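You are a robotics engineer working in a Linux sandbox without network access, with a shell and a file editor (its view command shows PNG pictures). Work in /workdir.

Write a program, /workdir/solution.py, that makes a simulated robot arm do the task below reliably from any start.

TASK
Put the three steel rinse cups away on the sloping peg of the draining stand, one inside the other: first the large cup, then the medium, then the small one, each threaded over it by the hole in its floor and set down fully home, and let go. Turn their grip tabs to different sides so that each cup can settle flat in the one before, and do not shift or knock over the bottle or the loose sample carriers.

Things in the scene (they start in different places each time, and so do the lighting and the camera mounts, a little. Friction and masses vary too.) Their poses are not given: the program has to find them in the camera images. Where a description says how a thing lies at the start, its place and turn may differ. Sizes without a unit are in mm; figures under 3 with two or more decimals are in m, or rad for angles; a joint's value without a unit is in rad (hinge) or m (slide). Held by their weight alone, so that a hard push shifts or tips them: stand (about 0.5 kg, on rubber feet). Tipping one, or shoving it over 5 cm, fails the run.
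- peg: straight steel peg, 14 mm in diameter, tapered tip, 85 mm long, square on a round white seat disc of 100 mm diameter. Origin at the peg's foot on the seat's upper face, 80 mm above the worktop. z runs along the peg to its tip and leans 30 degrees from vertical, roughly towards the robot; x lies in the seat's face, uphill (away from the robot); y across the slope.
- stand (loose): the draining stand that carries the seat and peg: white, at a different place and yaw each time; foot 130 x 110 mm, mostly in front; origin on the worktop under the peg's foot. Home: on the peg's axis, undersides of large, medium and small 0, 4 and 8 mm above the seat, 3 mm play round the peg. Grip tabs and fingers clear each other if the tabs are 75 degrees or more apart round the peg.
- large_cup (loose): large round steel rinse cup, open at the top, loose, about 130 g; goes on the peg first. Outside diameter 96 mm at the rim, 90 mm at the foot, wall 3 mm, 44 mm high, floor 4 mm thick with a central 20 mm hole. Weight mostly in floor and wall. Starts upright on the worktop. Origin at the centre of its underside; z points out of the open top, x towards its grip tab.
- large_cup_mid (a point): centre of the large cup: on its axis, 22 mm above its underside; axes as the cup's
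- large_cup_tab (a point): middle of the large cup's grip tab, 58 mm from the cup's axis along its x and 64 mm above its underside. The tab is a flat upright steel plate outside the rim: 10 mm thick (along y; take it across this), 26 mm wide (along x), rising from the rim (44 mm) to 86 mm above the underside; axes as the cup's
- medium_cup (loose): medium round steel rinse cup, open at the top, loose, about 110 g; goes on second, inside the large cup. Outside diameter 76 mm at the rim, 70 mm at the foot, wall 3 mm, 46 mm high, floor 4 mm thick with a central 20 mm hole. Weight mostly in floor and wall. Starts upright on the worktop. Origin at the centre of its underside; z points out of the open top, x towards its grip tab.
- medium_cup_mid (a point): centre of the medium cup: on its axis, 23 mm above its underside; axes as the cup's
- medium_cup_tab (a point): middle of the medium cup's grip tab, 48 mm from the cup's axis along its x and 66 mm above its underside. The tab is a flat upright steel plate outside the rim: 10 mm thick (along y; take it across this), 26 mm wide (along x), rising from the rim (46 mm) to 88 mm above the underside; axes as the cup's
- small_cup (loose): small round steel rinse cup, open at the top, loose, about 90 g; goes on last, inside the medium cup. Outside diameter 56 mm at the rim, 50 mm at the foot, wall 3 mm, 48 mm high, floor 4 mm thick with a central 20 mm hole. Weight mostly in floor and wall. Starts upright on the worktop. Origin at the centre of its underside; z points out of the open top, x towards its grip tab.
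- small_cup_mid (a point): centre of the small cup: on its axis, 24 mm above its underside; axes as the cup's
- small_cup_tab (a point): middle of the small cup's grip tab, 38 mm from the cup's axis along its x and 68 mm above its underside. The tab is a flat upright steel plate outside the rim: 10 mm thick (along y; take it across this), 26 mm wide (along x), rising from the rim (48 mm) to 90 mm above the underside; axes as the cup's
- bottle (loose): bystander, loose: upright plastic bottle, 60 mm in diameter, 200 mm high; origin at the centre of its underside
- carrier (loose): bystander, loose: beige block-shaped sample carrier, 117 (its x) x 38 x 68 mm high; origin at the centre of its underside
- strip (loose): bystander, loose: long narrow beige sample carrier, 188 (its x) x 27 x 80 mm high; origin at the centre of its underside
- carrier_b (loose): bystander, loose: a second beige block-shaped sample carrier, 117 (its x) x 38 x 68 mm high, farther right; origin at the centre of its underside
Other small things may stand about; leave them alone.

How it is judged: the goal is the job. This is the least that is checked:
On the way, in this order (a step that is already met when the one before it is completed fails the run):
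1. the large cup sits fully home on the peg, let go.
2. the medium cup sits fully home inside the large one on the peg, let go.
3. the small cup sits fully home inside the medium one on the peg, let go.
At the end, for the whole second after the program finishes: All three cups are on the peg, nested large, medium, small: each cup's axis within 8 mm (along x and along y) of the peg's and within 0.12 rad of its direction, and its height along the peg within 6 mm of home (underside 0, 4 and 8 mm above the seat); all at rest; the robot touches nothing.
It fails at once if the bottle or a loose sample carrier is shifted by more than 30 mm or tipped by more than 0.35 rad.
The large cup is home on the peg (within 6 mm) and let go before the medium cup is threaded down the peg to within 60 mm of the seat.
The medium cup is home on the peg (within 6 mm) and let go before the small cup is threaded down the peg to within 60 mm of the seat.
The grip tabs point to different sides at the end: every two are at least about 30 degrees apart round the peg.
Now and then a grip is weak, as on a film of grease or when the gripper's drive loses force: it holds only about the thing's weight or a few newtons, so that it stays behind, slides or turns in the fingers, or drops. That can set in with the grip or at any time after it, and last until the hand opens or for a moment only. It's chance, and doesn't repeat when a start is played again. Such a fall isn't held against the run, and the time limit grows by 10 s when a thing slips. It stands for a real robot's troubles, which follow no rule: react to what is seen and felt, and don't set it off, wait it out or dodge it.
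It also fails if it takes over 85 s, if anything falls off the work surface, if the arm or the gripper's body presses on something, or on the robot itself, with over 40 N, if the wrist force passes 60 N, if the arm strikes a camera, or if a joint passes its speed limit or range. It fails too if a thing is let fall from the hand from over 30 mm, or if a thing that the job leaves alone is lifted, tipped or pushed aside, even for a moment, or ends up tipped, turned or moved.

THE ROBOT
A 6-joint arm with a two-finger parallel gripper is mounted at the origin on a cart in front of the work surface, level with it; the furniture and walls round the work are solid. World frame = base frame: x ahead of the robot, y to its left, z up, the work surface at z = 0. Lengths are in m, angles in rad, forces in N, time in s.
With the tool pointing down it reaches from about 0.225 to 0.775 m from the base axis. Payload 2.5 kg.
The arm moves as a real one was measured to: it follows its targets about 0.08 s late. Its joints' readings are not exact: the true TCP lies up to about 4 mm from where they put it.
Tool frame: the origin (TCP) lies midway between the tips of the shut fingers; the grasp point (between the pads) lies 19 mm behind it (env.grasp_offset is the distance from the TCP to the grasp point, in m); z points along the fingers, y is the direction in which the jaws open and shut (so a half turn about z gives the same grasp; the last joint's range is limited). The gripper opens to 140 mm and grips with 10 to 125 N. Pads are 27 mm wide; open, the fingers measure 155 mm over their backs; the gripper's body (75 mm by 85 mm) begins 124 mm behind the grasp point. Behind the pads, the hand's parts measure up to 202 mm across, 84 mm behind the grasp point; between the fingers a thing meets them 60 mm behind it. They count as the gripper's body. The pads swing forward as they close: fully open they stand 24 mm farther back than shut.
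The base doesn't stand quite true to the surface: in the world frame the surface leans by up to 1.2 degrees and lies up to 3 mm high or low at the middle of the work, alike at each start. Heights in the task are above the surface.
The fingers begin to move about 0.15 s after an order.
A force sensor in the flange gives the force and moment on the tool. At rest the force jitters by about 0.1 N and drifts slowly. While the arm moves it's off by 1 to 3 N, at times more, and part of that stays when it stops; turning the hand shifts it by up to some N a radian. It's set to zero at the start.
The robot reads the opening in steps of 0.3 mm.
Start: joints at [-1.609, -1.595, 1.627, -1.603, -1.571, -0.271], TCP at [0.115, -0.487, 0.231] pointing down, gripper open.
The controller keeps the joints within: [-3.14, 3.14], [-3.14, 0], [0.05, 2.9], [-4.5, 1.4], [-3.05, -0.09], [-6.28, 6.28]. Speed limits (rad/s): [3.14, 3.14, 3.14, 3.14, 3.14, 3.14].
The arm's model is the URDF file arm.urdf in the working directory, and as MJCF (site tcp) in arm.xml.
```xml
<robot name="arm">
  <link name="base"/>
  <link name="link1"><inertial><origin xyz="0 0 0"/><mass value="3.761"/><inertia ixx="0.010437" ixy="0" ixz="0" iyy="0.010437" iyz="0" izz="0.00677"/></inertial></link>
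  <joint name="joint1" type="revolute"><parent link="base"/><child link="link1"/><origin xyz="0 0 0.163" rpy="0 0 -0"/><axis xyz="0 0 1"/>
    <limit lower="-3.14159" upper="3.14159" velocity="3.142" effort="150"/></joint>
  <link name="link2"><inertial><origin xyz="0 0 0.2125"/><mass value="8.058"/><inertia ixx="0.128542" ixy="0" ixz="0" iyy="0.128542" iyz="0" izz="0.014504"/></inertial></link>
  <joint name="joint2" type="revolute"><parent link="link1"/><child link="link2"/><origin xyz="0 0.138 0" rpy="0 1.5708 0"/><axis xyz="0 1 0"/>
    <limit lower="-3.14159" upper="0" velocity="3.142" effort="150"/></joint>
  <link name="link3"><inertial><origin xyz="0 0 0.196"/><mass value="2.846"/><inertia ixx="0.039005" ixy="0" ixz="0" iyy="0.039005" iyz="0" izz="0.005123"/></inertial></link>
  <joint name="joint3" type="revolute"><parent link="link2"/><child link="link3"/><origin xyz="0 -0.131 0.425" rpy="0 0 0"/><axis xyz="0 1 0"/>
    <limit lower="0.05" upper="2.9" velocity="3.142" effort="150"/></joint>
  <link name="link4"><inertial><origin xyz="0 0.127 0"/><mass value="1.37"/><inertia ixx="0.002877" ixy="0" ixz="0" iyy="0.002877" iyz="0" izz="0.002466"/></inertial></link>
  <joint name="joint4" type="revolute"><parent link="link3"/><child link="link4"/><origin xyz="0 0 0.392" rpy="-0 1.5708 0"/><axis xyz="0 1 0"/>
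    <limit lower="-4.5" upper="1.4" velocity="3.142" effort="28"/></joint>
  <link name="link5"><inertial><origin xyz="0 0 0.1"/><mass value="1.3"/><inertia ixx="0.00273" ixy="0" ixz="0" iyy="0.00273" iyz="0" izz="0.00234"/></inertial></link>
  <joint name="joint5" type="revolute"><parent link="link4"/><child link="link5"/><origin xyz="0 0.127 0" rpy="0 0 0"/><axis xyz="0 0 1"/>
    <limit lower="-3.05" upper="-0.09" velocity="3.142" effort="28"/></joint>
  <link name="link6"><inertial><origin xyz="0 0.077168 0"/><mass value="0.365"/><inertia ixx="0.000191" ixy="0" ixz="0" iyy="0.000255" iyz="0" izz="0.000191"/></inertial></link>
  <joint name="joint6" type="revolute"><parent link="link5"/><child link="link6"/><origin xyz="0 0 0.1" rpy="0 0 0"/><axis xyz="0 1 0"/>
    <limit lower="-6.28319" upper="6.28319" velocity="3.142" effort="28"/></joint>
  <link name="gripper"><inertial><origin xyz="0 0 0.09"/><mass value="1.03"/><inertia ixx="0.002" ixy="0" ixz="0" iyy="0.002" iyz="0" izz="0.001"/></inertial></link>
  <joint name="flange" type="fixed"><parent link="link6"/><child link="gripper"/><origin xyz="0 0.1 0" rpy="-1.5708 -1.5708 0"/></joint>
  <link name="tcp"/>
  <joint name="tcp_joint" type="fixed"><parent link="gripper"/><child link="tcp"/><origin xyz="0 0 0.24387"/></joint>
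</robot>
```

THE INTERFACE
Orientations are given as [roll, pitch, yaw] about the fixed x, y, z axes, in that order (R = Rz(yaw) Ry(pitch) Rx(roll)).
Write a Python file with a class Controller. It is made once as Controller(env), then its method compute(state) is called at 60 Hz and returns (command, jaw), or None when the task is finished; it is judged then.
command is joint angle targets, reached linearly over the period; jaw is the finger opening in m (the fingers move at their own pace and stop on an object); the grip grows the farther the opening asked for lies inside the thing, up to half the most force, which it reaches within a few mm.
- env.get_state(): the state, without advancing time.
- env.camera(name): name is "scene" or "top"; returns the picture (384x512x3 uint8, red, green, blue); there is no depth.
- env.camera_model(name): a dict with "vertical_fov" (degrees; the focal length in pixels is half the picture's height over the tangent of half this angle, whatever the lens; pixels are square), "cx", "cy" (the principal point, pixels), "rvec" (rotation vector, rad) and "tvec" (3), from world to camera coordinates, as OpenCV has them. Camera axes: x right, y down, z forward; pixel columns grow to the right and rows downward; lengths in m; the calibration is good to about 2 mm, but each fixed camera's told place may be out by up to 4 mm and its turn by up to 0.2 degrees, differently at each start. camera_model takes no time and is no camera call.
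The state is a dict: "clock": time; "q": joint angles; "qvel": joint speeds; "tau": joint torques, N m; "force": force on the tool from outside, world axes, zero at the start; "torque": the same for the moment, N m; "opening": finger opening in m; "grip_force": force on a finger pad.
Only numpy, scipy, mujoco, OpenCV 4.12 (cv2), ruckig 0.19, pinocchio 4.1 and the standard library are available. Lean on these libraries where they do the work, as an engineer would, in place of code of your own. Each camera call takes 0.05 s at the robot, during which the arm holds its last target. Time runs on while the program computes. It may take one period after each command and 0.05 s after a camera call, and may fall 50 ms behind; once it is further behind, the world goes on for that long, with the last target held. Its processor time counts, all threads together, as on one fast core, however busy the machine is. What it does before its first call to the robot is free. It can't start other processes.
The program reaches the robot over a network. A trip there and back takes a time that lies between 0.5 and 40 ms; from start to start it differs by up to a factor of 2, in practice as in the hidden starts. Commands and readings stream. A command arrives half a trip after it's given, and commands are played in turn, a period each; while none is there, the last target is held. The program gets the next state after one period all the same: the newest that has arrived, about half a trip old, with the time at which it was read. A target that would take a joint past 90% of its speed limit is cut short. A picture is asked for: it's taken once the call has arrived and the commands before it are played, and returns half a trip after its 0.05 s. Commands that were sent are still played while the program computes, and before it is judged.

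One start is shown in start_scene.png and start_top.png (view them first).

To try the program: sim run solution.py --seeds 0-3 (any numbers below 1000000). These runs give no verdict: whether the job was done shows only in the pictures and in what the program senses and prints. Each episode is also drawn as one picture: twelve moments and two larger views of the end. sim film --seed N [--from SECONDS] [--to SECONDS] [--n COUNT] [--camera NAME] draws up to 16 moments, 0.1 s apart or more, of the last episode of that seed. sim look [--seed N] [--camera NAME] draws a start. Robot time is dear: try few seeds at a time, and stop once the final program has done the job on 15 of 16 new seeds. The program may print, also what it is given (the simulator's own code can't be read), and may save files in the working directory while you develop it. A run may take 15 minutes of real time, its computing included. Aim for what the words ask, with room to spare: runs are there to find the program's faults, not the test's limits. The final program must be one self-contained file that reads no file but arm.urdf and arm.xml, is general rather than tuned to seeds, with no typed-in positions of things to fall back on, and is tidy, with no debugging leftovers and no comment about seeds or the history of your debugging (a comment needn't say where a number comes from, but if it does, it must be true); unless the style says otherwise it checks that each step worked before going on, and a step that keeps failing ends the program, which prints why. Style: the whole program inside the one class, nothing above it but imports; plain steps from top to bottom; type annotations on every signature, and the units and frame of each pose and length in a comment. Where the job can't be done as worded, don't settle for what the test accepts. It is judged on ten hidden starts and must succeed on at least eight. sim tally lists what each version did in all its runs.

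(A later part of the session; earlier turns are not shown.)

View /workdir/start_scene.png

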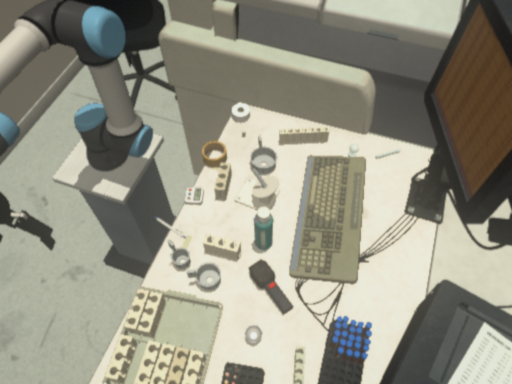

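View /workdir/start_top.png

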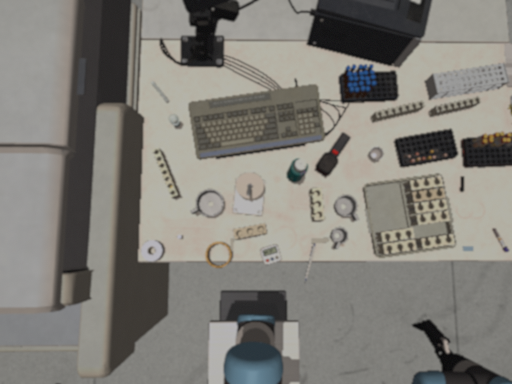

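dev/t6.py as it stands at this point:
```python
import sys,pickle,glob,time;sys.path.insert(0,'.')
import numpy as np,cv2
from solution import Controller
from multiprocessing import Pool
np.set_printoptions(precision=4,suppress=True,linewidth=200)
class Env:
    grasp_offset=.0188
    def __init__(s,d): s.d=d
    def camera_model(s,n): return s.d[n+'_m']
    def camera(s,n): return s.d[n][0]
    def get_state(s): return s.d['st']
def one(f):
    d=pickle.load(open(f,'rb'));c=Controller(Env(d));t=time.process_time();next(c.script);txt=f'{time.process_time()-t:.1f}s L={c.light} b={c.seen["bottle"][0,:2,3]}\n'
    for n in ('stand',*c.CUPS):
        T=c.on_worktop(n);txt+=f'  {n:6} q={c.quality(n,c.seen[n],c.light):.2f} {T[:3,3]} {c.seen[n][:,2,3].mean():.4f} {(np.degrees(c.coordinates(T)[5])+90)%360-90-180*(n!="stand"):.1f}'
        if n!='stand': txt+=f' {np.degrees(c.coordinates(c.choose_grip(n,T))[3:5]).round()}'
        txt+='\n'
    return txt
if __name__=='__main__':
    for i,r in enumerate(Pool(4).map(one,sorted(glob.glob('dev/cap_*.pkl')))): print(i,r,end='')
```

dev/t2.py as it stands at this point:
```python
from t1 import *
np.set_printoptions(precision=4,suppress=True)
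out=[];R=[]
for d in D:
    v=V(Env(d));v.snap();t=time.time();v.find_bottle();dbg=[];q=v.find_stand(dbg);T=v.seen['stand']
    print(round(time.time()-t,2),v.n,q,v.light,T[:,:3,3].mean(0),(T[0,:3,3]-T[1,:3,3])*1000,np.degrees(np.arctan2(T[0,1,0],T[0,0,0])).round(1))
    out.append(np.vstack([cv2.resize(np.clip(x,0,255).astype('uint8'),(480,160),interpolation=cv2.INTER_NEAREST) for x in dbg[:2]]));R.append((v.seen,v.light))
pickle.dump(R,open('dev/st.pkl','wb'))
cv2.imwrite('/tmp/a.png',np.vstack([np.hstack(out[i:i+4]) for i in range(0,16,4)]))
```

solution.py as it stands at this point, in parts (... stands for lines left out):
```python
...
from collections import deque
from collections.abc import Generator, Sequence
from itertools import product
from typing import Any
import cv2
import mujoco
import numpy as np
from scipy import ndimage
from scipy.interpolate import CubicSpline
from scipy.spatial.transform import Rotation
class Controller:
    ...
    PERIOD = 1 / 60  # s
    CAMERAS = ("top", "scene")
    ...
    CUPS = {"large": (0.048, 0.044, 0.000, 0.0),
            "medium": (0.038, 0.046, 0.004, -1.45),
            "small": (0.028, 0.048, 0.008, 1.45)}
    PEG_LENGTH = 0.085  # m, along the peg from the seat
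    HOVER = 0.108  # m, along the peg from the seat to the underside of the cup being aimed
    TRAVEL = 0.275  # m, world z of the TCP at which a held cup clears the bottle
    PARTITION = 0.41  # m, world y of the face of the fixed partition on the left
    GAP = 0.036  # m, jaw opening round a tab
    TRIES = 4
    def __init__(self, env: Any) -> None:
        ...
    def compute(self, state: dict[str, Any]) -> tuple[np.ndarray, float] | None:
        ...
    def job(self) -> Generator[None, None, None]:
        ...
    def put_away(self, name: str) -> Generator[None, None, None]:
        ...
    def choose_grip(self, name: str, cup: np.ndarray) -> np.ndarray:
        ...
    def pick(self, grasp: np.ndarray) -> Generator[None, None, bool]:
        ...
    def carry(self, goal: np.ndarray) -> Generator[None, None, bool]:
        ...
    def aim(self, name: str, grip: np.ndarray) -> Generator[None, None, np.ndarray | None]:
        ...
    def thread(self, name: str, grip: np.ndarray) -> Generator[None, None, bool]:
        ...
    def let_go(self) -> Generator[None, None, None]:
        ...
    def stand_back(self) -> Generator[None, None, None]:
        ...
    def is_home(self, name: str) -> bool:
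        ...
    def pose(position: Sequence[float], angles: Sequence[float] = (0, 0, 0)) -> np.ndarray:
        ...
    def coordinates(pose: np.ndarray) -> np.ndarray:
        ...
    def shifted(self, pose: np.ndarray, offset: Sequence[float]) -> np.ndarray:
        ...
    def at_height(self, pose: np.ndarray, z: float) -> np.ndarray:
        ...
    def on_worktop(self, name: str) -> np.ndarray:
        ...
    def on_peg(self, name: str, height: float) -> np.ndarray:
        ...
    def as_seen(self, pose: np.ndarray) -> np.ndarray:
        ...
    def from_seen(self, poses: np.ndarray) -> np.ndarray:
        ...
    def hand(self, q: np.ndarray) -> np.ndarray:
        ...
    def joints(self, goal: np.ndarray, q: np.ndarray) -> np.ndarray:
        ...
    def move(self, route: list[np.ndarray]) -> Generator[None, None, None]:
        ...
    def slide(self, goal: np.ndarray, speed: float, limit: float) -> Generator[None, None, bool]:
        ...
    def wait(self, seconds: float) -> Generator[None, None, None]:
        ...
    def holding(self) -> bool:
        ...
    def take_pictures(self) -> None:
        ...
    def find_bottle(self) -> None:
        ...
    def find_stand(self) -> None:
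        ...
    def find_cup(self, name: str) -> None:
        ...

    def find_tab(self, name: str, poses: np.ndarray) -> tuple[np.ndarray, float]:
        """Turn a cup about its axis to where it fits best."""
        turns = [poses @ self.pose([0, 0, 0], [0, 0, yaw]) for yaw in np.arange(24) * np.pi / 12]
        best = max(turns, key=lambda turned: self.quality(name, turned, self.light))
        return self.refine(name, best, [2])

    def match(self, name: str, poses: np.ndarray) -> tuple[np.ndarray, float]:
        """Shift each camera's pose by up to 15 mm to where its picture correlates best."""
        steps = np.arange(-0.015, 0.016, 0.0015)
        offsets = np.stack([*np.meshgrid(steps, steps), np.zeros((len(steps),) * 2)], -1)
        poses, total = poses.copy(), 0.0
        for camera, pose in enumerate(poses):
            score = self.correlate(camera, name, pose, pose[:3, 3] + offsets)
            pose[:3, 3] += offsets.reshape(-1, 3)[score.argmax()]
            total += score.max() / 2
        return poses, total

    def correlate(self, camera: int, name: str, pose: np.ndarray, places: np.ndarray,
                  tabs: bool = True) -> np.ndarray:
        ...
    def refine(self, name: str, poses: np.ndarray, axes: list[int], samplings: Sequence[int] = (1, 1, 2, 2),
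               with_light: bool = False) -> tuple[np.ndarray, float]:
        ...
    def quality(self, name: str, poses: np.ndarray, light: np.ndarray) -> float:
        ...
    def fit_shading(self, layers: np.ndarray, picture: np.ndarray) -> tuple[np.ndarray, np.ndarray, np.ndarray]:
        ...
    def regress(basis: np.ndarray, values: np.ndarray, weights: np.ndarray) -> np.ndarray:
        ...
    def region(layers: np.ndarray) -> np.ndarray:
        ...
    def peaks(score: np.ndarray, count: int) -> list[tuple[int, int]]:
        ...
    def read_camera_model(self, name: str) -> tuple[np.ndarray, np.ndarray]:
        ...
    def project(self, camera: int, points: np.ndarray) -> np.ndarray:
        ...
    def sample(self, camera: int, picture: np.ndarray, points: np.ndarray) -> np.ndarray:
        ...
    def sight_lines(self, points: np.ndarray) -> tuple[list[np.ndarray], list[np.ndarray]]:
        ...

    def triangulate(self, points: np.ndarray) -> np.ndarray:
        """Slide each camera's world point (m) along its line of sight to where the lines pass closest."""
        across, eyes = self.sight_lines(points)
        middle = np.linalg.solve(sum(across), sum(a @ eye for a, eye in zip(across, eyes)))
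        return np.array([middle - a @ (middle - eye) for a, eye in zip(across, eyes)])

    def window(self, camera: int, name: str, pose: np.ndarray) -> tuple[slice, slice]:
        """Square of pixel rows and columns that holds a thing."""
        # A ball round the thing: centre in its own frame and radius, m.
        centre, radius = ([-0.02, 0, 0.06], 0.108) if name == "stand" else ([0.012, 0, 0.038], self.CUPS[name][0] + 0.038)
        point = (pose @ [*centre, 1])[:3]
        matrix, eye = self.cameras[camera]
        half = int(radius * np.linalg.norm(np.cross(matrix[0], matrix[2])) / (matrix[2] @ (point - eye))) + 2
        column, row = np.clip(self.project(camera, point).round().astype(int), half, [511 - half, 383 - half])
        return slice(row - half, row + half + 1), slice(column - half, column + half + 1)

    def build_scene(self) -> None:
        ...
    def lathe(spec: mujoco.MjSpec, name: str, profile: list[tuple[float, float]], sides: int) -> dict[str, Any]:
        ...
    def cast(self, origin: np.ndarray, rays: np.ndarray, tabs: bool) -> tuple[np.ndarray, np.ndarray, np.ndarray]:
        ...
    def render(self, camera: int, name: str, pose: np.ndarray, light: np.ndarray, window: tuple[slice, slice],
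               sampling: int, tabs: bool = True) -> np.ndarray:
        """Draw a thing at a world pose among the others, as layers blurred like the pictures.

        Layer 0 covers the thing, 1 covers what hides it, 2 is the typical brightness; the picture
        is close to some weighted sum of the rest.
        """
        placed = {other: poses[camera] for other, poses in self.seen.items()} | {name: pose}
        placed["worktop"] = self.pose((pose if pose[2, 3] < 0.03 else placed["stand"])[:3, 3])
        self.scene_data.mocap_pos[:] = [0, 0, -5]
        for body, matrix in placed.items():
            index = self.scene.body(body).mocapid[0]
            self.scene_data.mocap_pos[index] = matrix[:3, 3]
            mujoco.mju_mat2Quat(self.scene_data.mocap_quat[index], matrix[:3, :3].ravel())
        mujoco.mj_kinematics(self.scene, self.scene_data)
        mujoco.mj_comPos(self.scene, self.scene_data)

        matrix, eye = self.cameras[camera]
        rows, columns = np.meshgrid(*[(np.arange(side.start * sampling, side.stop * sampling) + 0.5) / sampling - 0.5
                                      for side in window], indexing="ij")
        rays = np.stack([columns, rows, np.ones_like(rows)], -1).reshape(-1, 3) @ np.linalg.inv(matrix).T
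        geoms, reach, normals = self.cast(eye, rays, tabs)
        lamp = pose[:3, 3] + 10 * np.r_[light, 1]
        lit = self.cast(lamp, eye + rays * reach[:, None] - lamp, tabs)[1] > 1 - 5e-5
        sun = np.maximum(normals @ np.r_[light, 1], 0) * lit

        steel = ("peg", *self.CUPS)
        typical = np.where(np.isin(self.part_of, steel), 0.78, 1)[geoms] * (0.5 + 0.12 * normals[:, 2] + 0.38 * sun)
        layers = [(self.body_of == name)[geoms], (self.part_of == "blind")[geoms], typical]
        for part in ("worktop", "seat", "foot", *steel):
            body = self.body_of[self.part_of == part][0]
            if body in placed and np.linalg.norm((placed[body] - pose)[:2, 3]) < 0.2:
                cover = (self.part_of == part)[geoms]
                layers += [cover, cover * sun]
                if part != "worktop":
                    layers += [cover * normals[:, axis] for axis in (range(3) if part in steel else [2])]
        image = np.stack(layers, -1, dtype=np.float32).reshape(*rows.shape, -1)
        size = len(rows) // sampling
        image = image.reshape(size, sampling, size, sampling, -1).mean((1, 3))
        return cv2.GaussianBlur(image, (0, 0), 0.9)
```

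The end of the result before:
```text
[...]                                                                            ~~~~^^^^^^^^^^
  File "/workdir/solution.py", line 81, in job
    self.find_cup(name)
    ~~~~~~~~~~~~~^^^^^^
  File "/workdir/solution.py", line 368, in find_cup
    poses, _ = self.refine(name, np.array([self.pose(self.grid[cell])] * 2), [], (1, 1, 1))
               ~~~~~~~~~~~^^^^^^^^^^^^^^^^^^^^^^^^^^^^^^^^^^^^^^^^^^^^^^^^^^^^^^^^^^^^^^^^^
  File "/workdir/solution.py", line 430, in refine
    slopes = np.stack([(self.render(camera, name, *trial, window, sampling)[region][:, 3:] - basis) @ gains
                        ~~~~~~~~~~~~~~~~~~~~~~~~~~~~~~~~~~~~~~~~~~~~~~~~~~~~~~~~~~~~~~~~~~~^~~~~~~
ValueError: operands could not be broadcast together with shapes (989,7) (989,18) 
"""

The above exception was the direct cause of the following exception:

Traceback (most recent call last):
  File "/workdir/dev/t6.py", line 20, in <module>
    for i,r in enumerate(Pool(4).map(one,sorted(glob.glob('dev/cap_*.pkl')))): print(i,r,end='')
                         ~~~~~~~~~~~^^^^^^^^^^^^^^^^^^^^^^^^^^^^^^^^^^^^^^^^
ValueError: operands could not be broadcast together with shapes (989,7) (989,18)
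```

```bash
cd /workdir; python - <<'E'
s=open('solution.py').read()
a=s.index('        steel = ("peg", *self.CUPS)');b=s.index('        image = np.stack(layers')
s=s[:a]+'''        own, steel = self.body_of == name, np.isin(self.part_of, ["peg", *self.CUPS])
        typical = np.where(steel, 0.78, 1)[geoms] * (0.5 + 0.12 * normals[:, 2] + 0.38 * sun)
        layers = [own[geoms], (self.part_of == "blind")[geoms], typical]
        for part, axes in ((self.part_of == "worktop", []), (self.part_of == "seat", []), (self.part_of == "foot", [2]),
                           (steel & own, [0, 1, 2]), (steel & ~own, [2])):
            cover = part[geoms]
            layers += [cover, cover * sun, *(cover * normals[:, axis] for axis in axes)]
'''+s[b:]
open('solution.py','w').write(s)
E
OMP_NUM_THREADS=1 python dev/t6.py
```

```text
0 4.5s L=[ 0.1569 -0.2049] b=[ 0.675 -0.144]
  stand  q=0.82 [ 0.5899  0.0889 -0.0008] -0.0071 18.6
  large  q=0.81 [ 0.5463  0.287  -0.0016] -0.0078 -2.8 [0. 0.]
  medium q=0.82 [ 0.613  -0.2196 -0.0026] -0.0089 5.5 [0. 0.]
  small  q=0.70 [ 0.4542 -0.2866  0.0006] -0.0056 -18.0 [0. 0.]
1 4.5s L=[0.0427 0.5644] b=[ 0.633 -0.177]
  stand  q=0.86 [0.6314 0.0371 0.0009] 0.0063 -17.0
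  large  q=0.83 [ 0.5069 -0.0778  0.0008] 0.0062 -33.2 [0. 0.]
  medium q=0.78 [ 0.5635 -0.2731  0.0015] 0.0069 -31.9 [0. 0.]
  small  q=0.86 [0.5541 0.2272 0.0006] 0.0060 11.1 [0. 0.]
2 6.3s L=[0.0091 0.1848] b=[ 0.612 -0.165]
  stand  q=0.83 [ 0.5716 -0.0116  0.001 ] 0.0114 -20.1
  large  q=0.85 [ 0.5219 -0.2408  0.0009] 0.0113 26.4 [0. 0.]
  medium q=0.54 [0.4118 0.2523 0.0061] 0.0165 -59.9 [0. 0.]
  small  q=0.84 [ 0.5909 -0.3429 -0.0007] 0.0096 -38.9 [0. 0.]
3 4.6s L=[-0.0195  0.0099] b=[ 0.663 -0.18 ]
  stand  q=0.77 [ 0.6521 -0.0679  0.0012] 0.0002 3.3
  large  q=0.69 [ 0.5327 -0.2456  0.0009] -0.0002 -238.4 [0. 0.]
  medium q=0.64 [ 0.4748 -0.1323  0.0005] -0.0005 -237.5 [0. 0.]
  small  q=0.79 [ 0.4917  0.2197 -0.0034] -0.0044 47.1 [0. 0.]
4 2.8s L=[-0.0851 -0.191 ] b=[ 0.594 -0.087]
  stand  q=0.78 [0.6399 0.0693 0.0003] -0.0027 -8.5
  large  q=0.79 [ 0.5341 -0.2048 -0.0001] -0.0030 -57.7 [0. 0.]
  medium q=0.81 [ 0.5754  0.2023 -0.0009] -0.0039 -16.8 [0. 0.]
  small  q=0.77 [ 0.6512 -0.1974 -0.0015] -0.0045 61.7 [0. 0.]
5 4.6s L=[ 0.1942 -0.0372] b=[ 0.657 -0.18 ]
  stand  q=0.79 [0.575  0.0897 0.0004] 0.0026 -3.6
  large  q=0.81 [ 0.5973 -0.3025  0.0008] 0.0030 -32.0 [0. 0.]
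  medium q=0.84 [ 0.523  -0.1947  0.0014] 0.0036 60.4 [0. 0.]
  small  q=0.81 [ 0.5966  0.2389 -0.0009] 0.0013 10.7 [0. 0.]
6 4.5s L=[0.0567 0.0305] b=[ 0.621 -0.177]
  stand  q=0.73 [0.6849 0.0167 0.0001] -0.0028 -16.1
  large  q=0.84 [0.5673 0.1659 0.0018] -0.0011 -44.8 [0. 0.]
  medium q=0.79 [ 0.6189 -0.3144 -0.003 ] -0.0060 0.1 [0. 0.]
  small  q=0.72 [ 0.4738 -0.2502 -0.001 ] -0.0040 -31.0 [0. 0.]
7 4.1s L=[-0.0031 -0.0526] b=[ 0.696 -0.147]
  stand  q=0.76 [0.6278 0.0605 0.001 ] 0.0029 -8.4
  large  q=0.80 [ 0.5612 -0.3377  0.0013] 0.0033 31.3 [0. 0.]
  medium q=0.78 [ 0.6103 -0.132  -0.0006] 0.0014 -13.2 [0. 0.]
  small  q=0.76 [ 0.5531  0.332  -0.0004] 0.0016 0.6 [2. 0.]
8 4.0s L=[-0.0869 -0.1697] b=[ 0.642 -0.183]
  stand  q=0.82 [ 0.5902 -0.0762  0.001 ] 0.0045 -13.8
  large  q=0.80 [ 0.5191 -0.2334  0.0007] 0.0041 18.4 [0. 0.]
  medium q=0.79 [ 0.6139 -0.3119 -0.0001] 0.0033 -4.2 [0. 0.]
  small  q=0.82 [0.5654 0.3512 0.0009] 0.0043 63.1 [0. 0.]
9 4.5s L=[0.6832 0.622 ] b=[ 0.639 -0.159]
  stand  q=0.86 [ 0.6074 -0.0445 -0.0006] 0.0000 -19.3
  large  q=0.66 [ 0.5523 -0.2233  0.0004] 0.0010 -32.2 [0. 0.]
  medium q=0.80 [ 0.5275  0.2755 -0.0007] -0.0001 13.1 [0. 0.]
  small  q=0.65 [ 0.4132 -0.2839  0.0014] 0.0021 -211.2 [0. 0.]
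10 4.1s L=[0.2536 0.0095] b=[ 0.615 -0.153]
  stand  q=0.81 [ 0.6805 -0.0019  0.002 ] 0.0112 11.5
  large  q=0.85 [0.5889 0.1753 0.0025] 0.0117 42.3 [0. 0.]
  medium q=0.73 [ 0.4674 -0.1276  0.0016] 0.0108 -29.3 [0. 0.]
  small  q=0.78 [ 0.5644 -0.2367  0.0003] 0.0095 43.0 [0. 0.]
11 4.4s L=[-0.0457  0.0777] b=[ 0.657 -0.15 ]
  stand  q=0.70 [0.6289 0.1026 0.0008] -0.0043 17.6
  large  q=0.75 [ 0.5633 -0.0873 -0.0008] -0.0060 -177.4 [ 8. 10.]
  medium q=0.77 [ 0.504  -0.257   0.0002] -0.0049 -15.4 [0. 0.]
  small  q=0.64 [ 0.5965  0.2608 -0.0038] -0.0089 -26.4 [0. 0.]
12 4.7s L=[ 0.0032 -0.134 ] b=[ 0.69  -0.159]
  stand  q=0.83 [ 0.672   0.0312 -0.0007] -0.0080 -12.7
  large  q=0.81 [ 0.5366  0.232  -0.0038] -0.0111 -31.4 [0. 0.]
  medium q=0.80 [ 0.6044 -0.3025 -0.0007] -0.0081 1.6 [0. 0.]
  small  q=0.77 [ 0.5932 -0.2028  0.    ] -0.0073 -16.2 [0. 0.]
13 5.3s L=[-0.2499 -0.1979] b=[ 0.624 -0.204]
  stand  q=0.80 [ 0.673   0.0575 -0.0006] -0.0028 14.1
  large  q=0.79 [ 0.5272 -0.2146  0.0003] -0.0019 26.5 [0. 0.]
  medium q=0.82 [ 0.595  -0.3229 -0.0003] -0.0025 -44.3 [0. 0.]
  small  q=0.59 [ 0.6266  0.3509 -0.001 ] -0.0032 -227.2 [0. 0.]
14 3.3s L=[-0.0076 -0.0432] b=[ 0.684 -0.186]
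  stand  q=0.72 [0.5899 0.1032 0.002 ] 0.0035 -9.1
  large  q=0.78 [ 0.5515  0.262  -0.0013] 0.0003 -59.9 [0. 0.]
  medium q=0.73 [ 0.4902 -0.2269  0.0013] 0.0029 33.4 [0. 0.]
  small  q=0.74 [ 0.5766 -0.3341 -0.0008] 0.0007 -11.7 [0. 0.]
15 5.7s L=[ 0.0076 -0.2333] b=[ 0.666 -0.168]
  stand  q=0.81 [ 0.6292  0.1796 -0.0003] -0.0031 -16.8
  large  q=0.80 [ 0.5838 -0.2385  0.0004] -0.0024 -16.7 [0. 0.]
  medium q=0.79 [ 0.5863  0.3297 -0.0017] -0.0046 29.9 [0. 0.]
  small  q=0.79 [ 0.6228 -0.3358 -0.0004] -0.0033 40.2 [0. 0.]
```

```bash
cd /workdir; python - <<'E'
s=open('solution.py').read()
a=s.index('        turns = [poses @ self.pose([0, 0, 0], [0, 0, yaw])');b=s.index('    def match(')
s=s[:a]+'''        turns = [self.pose([0, 0, 0], [0, 0, yaw]) for yaw in np.arange(24) * np.pi / 12]
        costs = np.zeros(len(turns))
        for camera, pose in enumerate(poses):
            window = self.window(camera, name, pose @ self.pose([-0.012, 0, 0]), 4)
            picture = self.grey[camera][window]
            bare = self.render(camera, name, pose, self.light, window, 1, tabs=False)
            region = self.region(bare)
            gains = self.fit_shading(bare[region], picture[region])[0]
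            for index, turn in enumerate(turns):
                layers = self.render(camera, name, pose @ turn, self.light, window, 1)
                misfit = (picture - layers[..., 3:] @ gains) * (bare[..., 1] < 0.05) / (0.05 * picture.max())
                costs[index] += np.log1p((misfit - cv2.GaussianBlur(misfit, (0, 0), 3)) ** 2).sum()
        self.dbg = np.round(costs - costs.min())
        return self.refine(name, poses @ turns[costs.argmin()], [2])

'''+s[b:]
s=s.replace("def window(self, camera: int, name: str, pose: np.ndarray) ->","def window(self, camera: int, name: str, pose: np.ndarray, margin: int = 2) ->").replace("(point - eye))) + 2","(point - eye))) + margin")
open('solution.py','w').write(s)
s=open('dev/t6.py').read()
s=s.replace("    return txt","    pickle.dump((c.seen,c.light),open(f.replace('cap_','fit_'),'wb'))\n    return txt")
s=s.replace("txt+='\\n'","""
        if n!='stand':
            c.find_tab(n,c.seen[n]);txt+=f' margin {c.dbg[3:-2].min()}'
        txt+='\\n'""")
open('dev/t6.py','w').write(s)
E
OMP_NUM_THREADS=1 python dev/t6.py | grep -v stand; cat > dev/t7.py <<'E'
from t6 import *
g=np.arange(.07,-.12,-.0005);h=np.arange(.08,-.08,-.0005);X,Y=np.meshgrid(g,h,indexing='ij');o=[[],[]]
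for f in sorted(glob.glob('dev/cap_*.pkl')):
    c=Controller(Env(pickle.load(open(f,'rb'))));c.take_pictures();c.seen,c.light=pickle.load(open(f.replace('cap_','fit_'),'rb'))
    for k in (0,1):
        T=c.seen['stand'][k];w=c.window(k,'stand',T);A=c.render(k,'stand',T,c.light,w,3);m=c.region(A);gn=c.fit_shading(A[m],c.grey[k][w][m])[0]
        r=np.zeros_like(c.grey[k]);r[w]=c.grey[k][w]-A[...,3:]@gn
        o[k].append(c.sample(k,r,np.stack([X,Y,0*X+.008],-1)@T[:3,:3].T+T[:3,3]))
cv2.imwrite('/tmp/a.png',cv2.resize(np.clip(128+8*np.hstack([np.median(x,0) for x in o]),0,255),None,fx=2,fy=2))
E
python dev/t7.py
```

View /tmp/a.png

```text
0 4.0s L=[ 0.1569 -0.2049] b=[ 0.675 -0.144]
  large  q=0.81 [ 0.5463  0.287  -0.0016] -0.0078 -2.8 [0. 0.] margin 641.0
  medium q=0.82 [ 0.613  -0.2196 -0.0026] -0.0089 5.5 [0. 0.] margin 608.0
  small  q=0.70 [ 0.4542 -0.2866  0.0006] -0.0056 -18.0 [0. 0.] margin 531.0
1 4.3s L=[0.0427 0.5644] b=[ 0.633 -0.177]
  large  q=0.83 [ 0.5069 -0.0778  0.0008] 0.0062 -33.2 [0. 0.] margin 511.0
  medium q=0.78 [ 0.5635 -0.2731  0.0015] 0.0069 -31.9 [0. 0.] margin 714.0
  small  q=0.86 [0.5541 0.2272 0.0006] 0.0060 11.1 [0. 0.] margin 758.0
2 6.3s L=[0.0091 0.1848] b=[ 0.612 -0.165]
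  large  q=0.85 [ 0.5219 -0.2408  0.0009] 0.0113 26.4 [0. 0.] margin 588.0
  medium q=0.54 [0.4118 0.2523 0.0061] 0.0165 -59.9 [0. 0.] margin 227.0
  small  q=0.84 [ 0.5909 -0.3429 -0.0007] 0.0096 -38.9 [0. 0.] margin 348.0
3 4.4s L=[-0.0195  0.0099] b=[ 0.663 -0.18 ]
  large  q=0.79 [ 0.5328 -0.2457  0.0009] 0.0000 -37.9 [0. 0.] margin 471.0
  medium q=0.72 [ 0.4754 -0.1325  0.0008] -0.0001 4.9 [0. 0.] margin 360.0
  small  q=0.79 [ 0.4917  0.2197 -0.0035] -0.0044 47.1 [0. 0.] margin 551.0
4 4.6s L=[-0.0851 -0.191 ] b=[ 0.594 -0.087]
  large  q=0.79 [ 0.5341 -0.2048 -0.0001] -0.0030 -57.7 [0. 0.] margin 418.0
  medium q=0.81 [ 0.5754  0.2023 -0.0009] -0.0039 -16.8 [0. 0.] margin 443.0
  small  q=0.77 [ 0.6512 -0.1974 -0.0015] -0.0045 61.7 [0. 0.] margin 416.0
5 4.5s L=[ 0.1942 -0.0372] b=[ 0.657 -0.18 ]
  large  q=0.81 [ 0.5973 -0.3025  0.0008] 0.0030 -32.0 [0. 0.] margin 328.0
  medium q=0.84 [ 0.523  -0.1947  0.0014] 0.0036 60.4 [0. 0.] margin 304.0
  small  q=0.81 [ 0.5966  0.2389 -0.0009] 0.0013 10.7 [0. 0.] margin 432.0
6 3.6s L=[0.0567 0.0305] b=[ 0.621 -0.177]
  large  q=0.84 [0.5673 0.1659 0.0018] -0.0011 -44.8 [0. 0.] margin 501.0
  medium q=0.79 [ 0.6189 -0.3144 -0.003 ] -0.0060 0.1 [0. 0.] margin 533.0
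  small  q=0.72 [ 0.4738 -0.2502 -0.001 ] -0.0040 -31.0 [0. 0.] margin 360.0
7 4.7s L=[-0.0031 -0.0526] b=[ 0.696 -0.147]
  large  q=0.80 [ 0.5612 -0.3377  0.0013] 0.0033 31.3 [0. 0.] margin 562.0
  medium q=0.78 [ 0.6103 -0.132  -0.0006] 0.0014 -13.2 [0. 0.] margin 512.0
  small  q=0.76 [ 0.5531  0.332  -0.0004] 0.0016 0.6 [2. 0.] margin 500.0
8 4.9s L=[-0.0869 -0.1697] b=[ 0.642 -0.183]
  large  q=0.80 [ 0.5191 -0.2334  0.0007] 0.0041 18.4 [0. 0.] margin 401.0
  medium q=0.79 [ 0.6139 -0.3119 -0.0001] 0.0033 -4.2 [0. 0.] margin 514.0
  small  q=0.82 [0.5654 0.3512 0.0009] 0.0043 63.1 [0. 0.] margin 448.0
9 5.0s L=[0.6832 0.622 ] b=[ 0.639 -0.159]
  large  q=0.66 [ 0.5523 -0.2233  0.    ] 0.0010 -32.2 [0. 0.] margin 479.0
  medium q=0.80 [ 0.5275  0.2757 -0.0011] -0.0001 13.1 [0. 0.] margin 533.0
  small  q=0.62 [ 0.4136 -0.2841  0.0026] 0.0036 -240.4 [0. 0.] margin 35.0
10 3.6s L=[0.2536 0.0095] b=[ 0.615 -0.153]
  large  q=0.85 [0.5889 0.1753 0.0025] 0.0117 42.3 [0. 0.] margin 614.0
  medium q=0.73 [ 0.4674 -0.1276  0.0016] 0.0108 -29.3 [0. 0.] margin 437.0
  small  q=0.78 [ 0.5644 -0.2367  0.0003] 0.0095 43.0 [0. 0.] margin 673.0
11 3.9s L=[-0.0457  0.0777] b=[ 0.657 -0.15 ]
  large  q=0.76 [ 0.5635 -0.0872 -0.0007] -0.0058 -2.6 [0. 0.] margin 215.0
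  medium q=0.77 [ 0.504  -0.257   0.0002] -0.0049 -15.4 [0. 0.] margin 330.0
  small  q=0.64 [ 0.5965  0.2608 -0.0038] -0.0089 -26.4 [0. 0.] margin 359.0
12 4.7s L=[ 0.0032 -0.134 ] b=[ 0.69  -0.159]
  large  q=0.81 [ 0.5366  0.232  -0.0038] -0.0111 -31.4 [0. 0.] margin 500.0
  medium q=0.80 [ 0.6044 -0.3025 -0.0007] -0.0081 1.6 [0. 0.] margin 579.0
  small  q=0.77 [ 0.5932 -0.2028  0.    ] -0.0073 -16.2 [0. 0.] margin 506.0
13 3.4s L=[-0.2499 -0.1979] b=[ 0.624 -0.204]
  large  q=0.79 [ 0.5272 -0.2146  0.0004] -0.0019 26.5 [0. 0.] margin 391.0
  medium q=0.82 [ 0.595  -0.3229 -0.0002] -0.0025 -44.3 [0. 0.] margin 556.0
  small  q=0.64 [ 0.6269  0.3506 -0.0014] -0.0037 -10.9 [10.  0.] margin 373.0
14 4.4s L=[-0.0076 -0.0432] b=[ 0.684 -0.186]
  large  q=0.78 [ 0.5515  0.262  -0.0013] 0.0003 -59.9 [0. 0.] margin 360.0
  medium q=0.73 [ 0.4902 -0.2269  0.0013] 0.0029 33.4 [0. 0.] margin 382.0
  small  q=0.74 [ 0.5766 -0.3341 -0.0008] 0.0007 -11.7 [0. 0.] margin 434.0
15 4.6s L=[ 0.0076 -0.2333] b=[ 0.666 -0.168]
  large  q=0.80 [ 0.5838 -0.2385  0.0004] -0.0024 -16.7 [0. 0.] margin 324.0
  medium q=0.79 [ 0.5863  0.3297 -0.0017] -0.0046 29.9 [0. 0.] margin 504.0
  small  q=0.79 [ 0.6228 -0.3358 -0.0004] -0.0033 40.2 [0. 0.] margin 606.0
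[ WARN:0@1.965] global loadsave.cpp:1063 imwrite_ Unsupported depth image for selected encoder is fallbacked to CV_8U.
```

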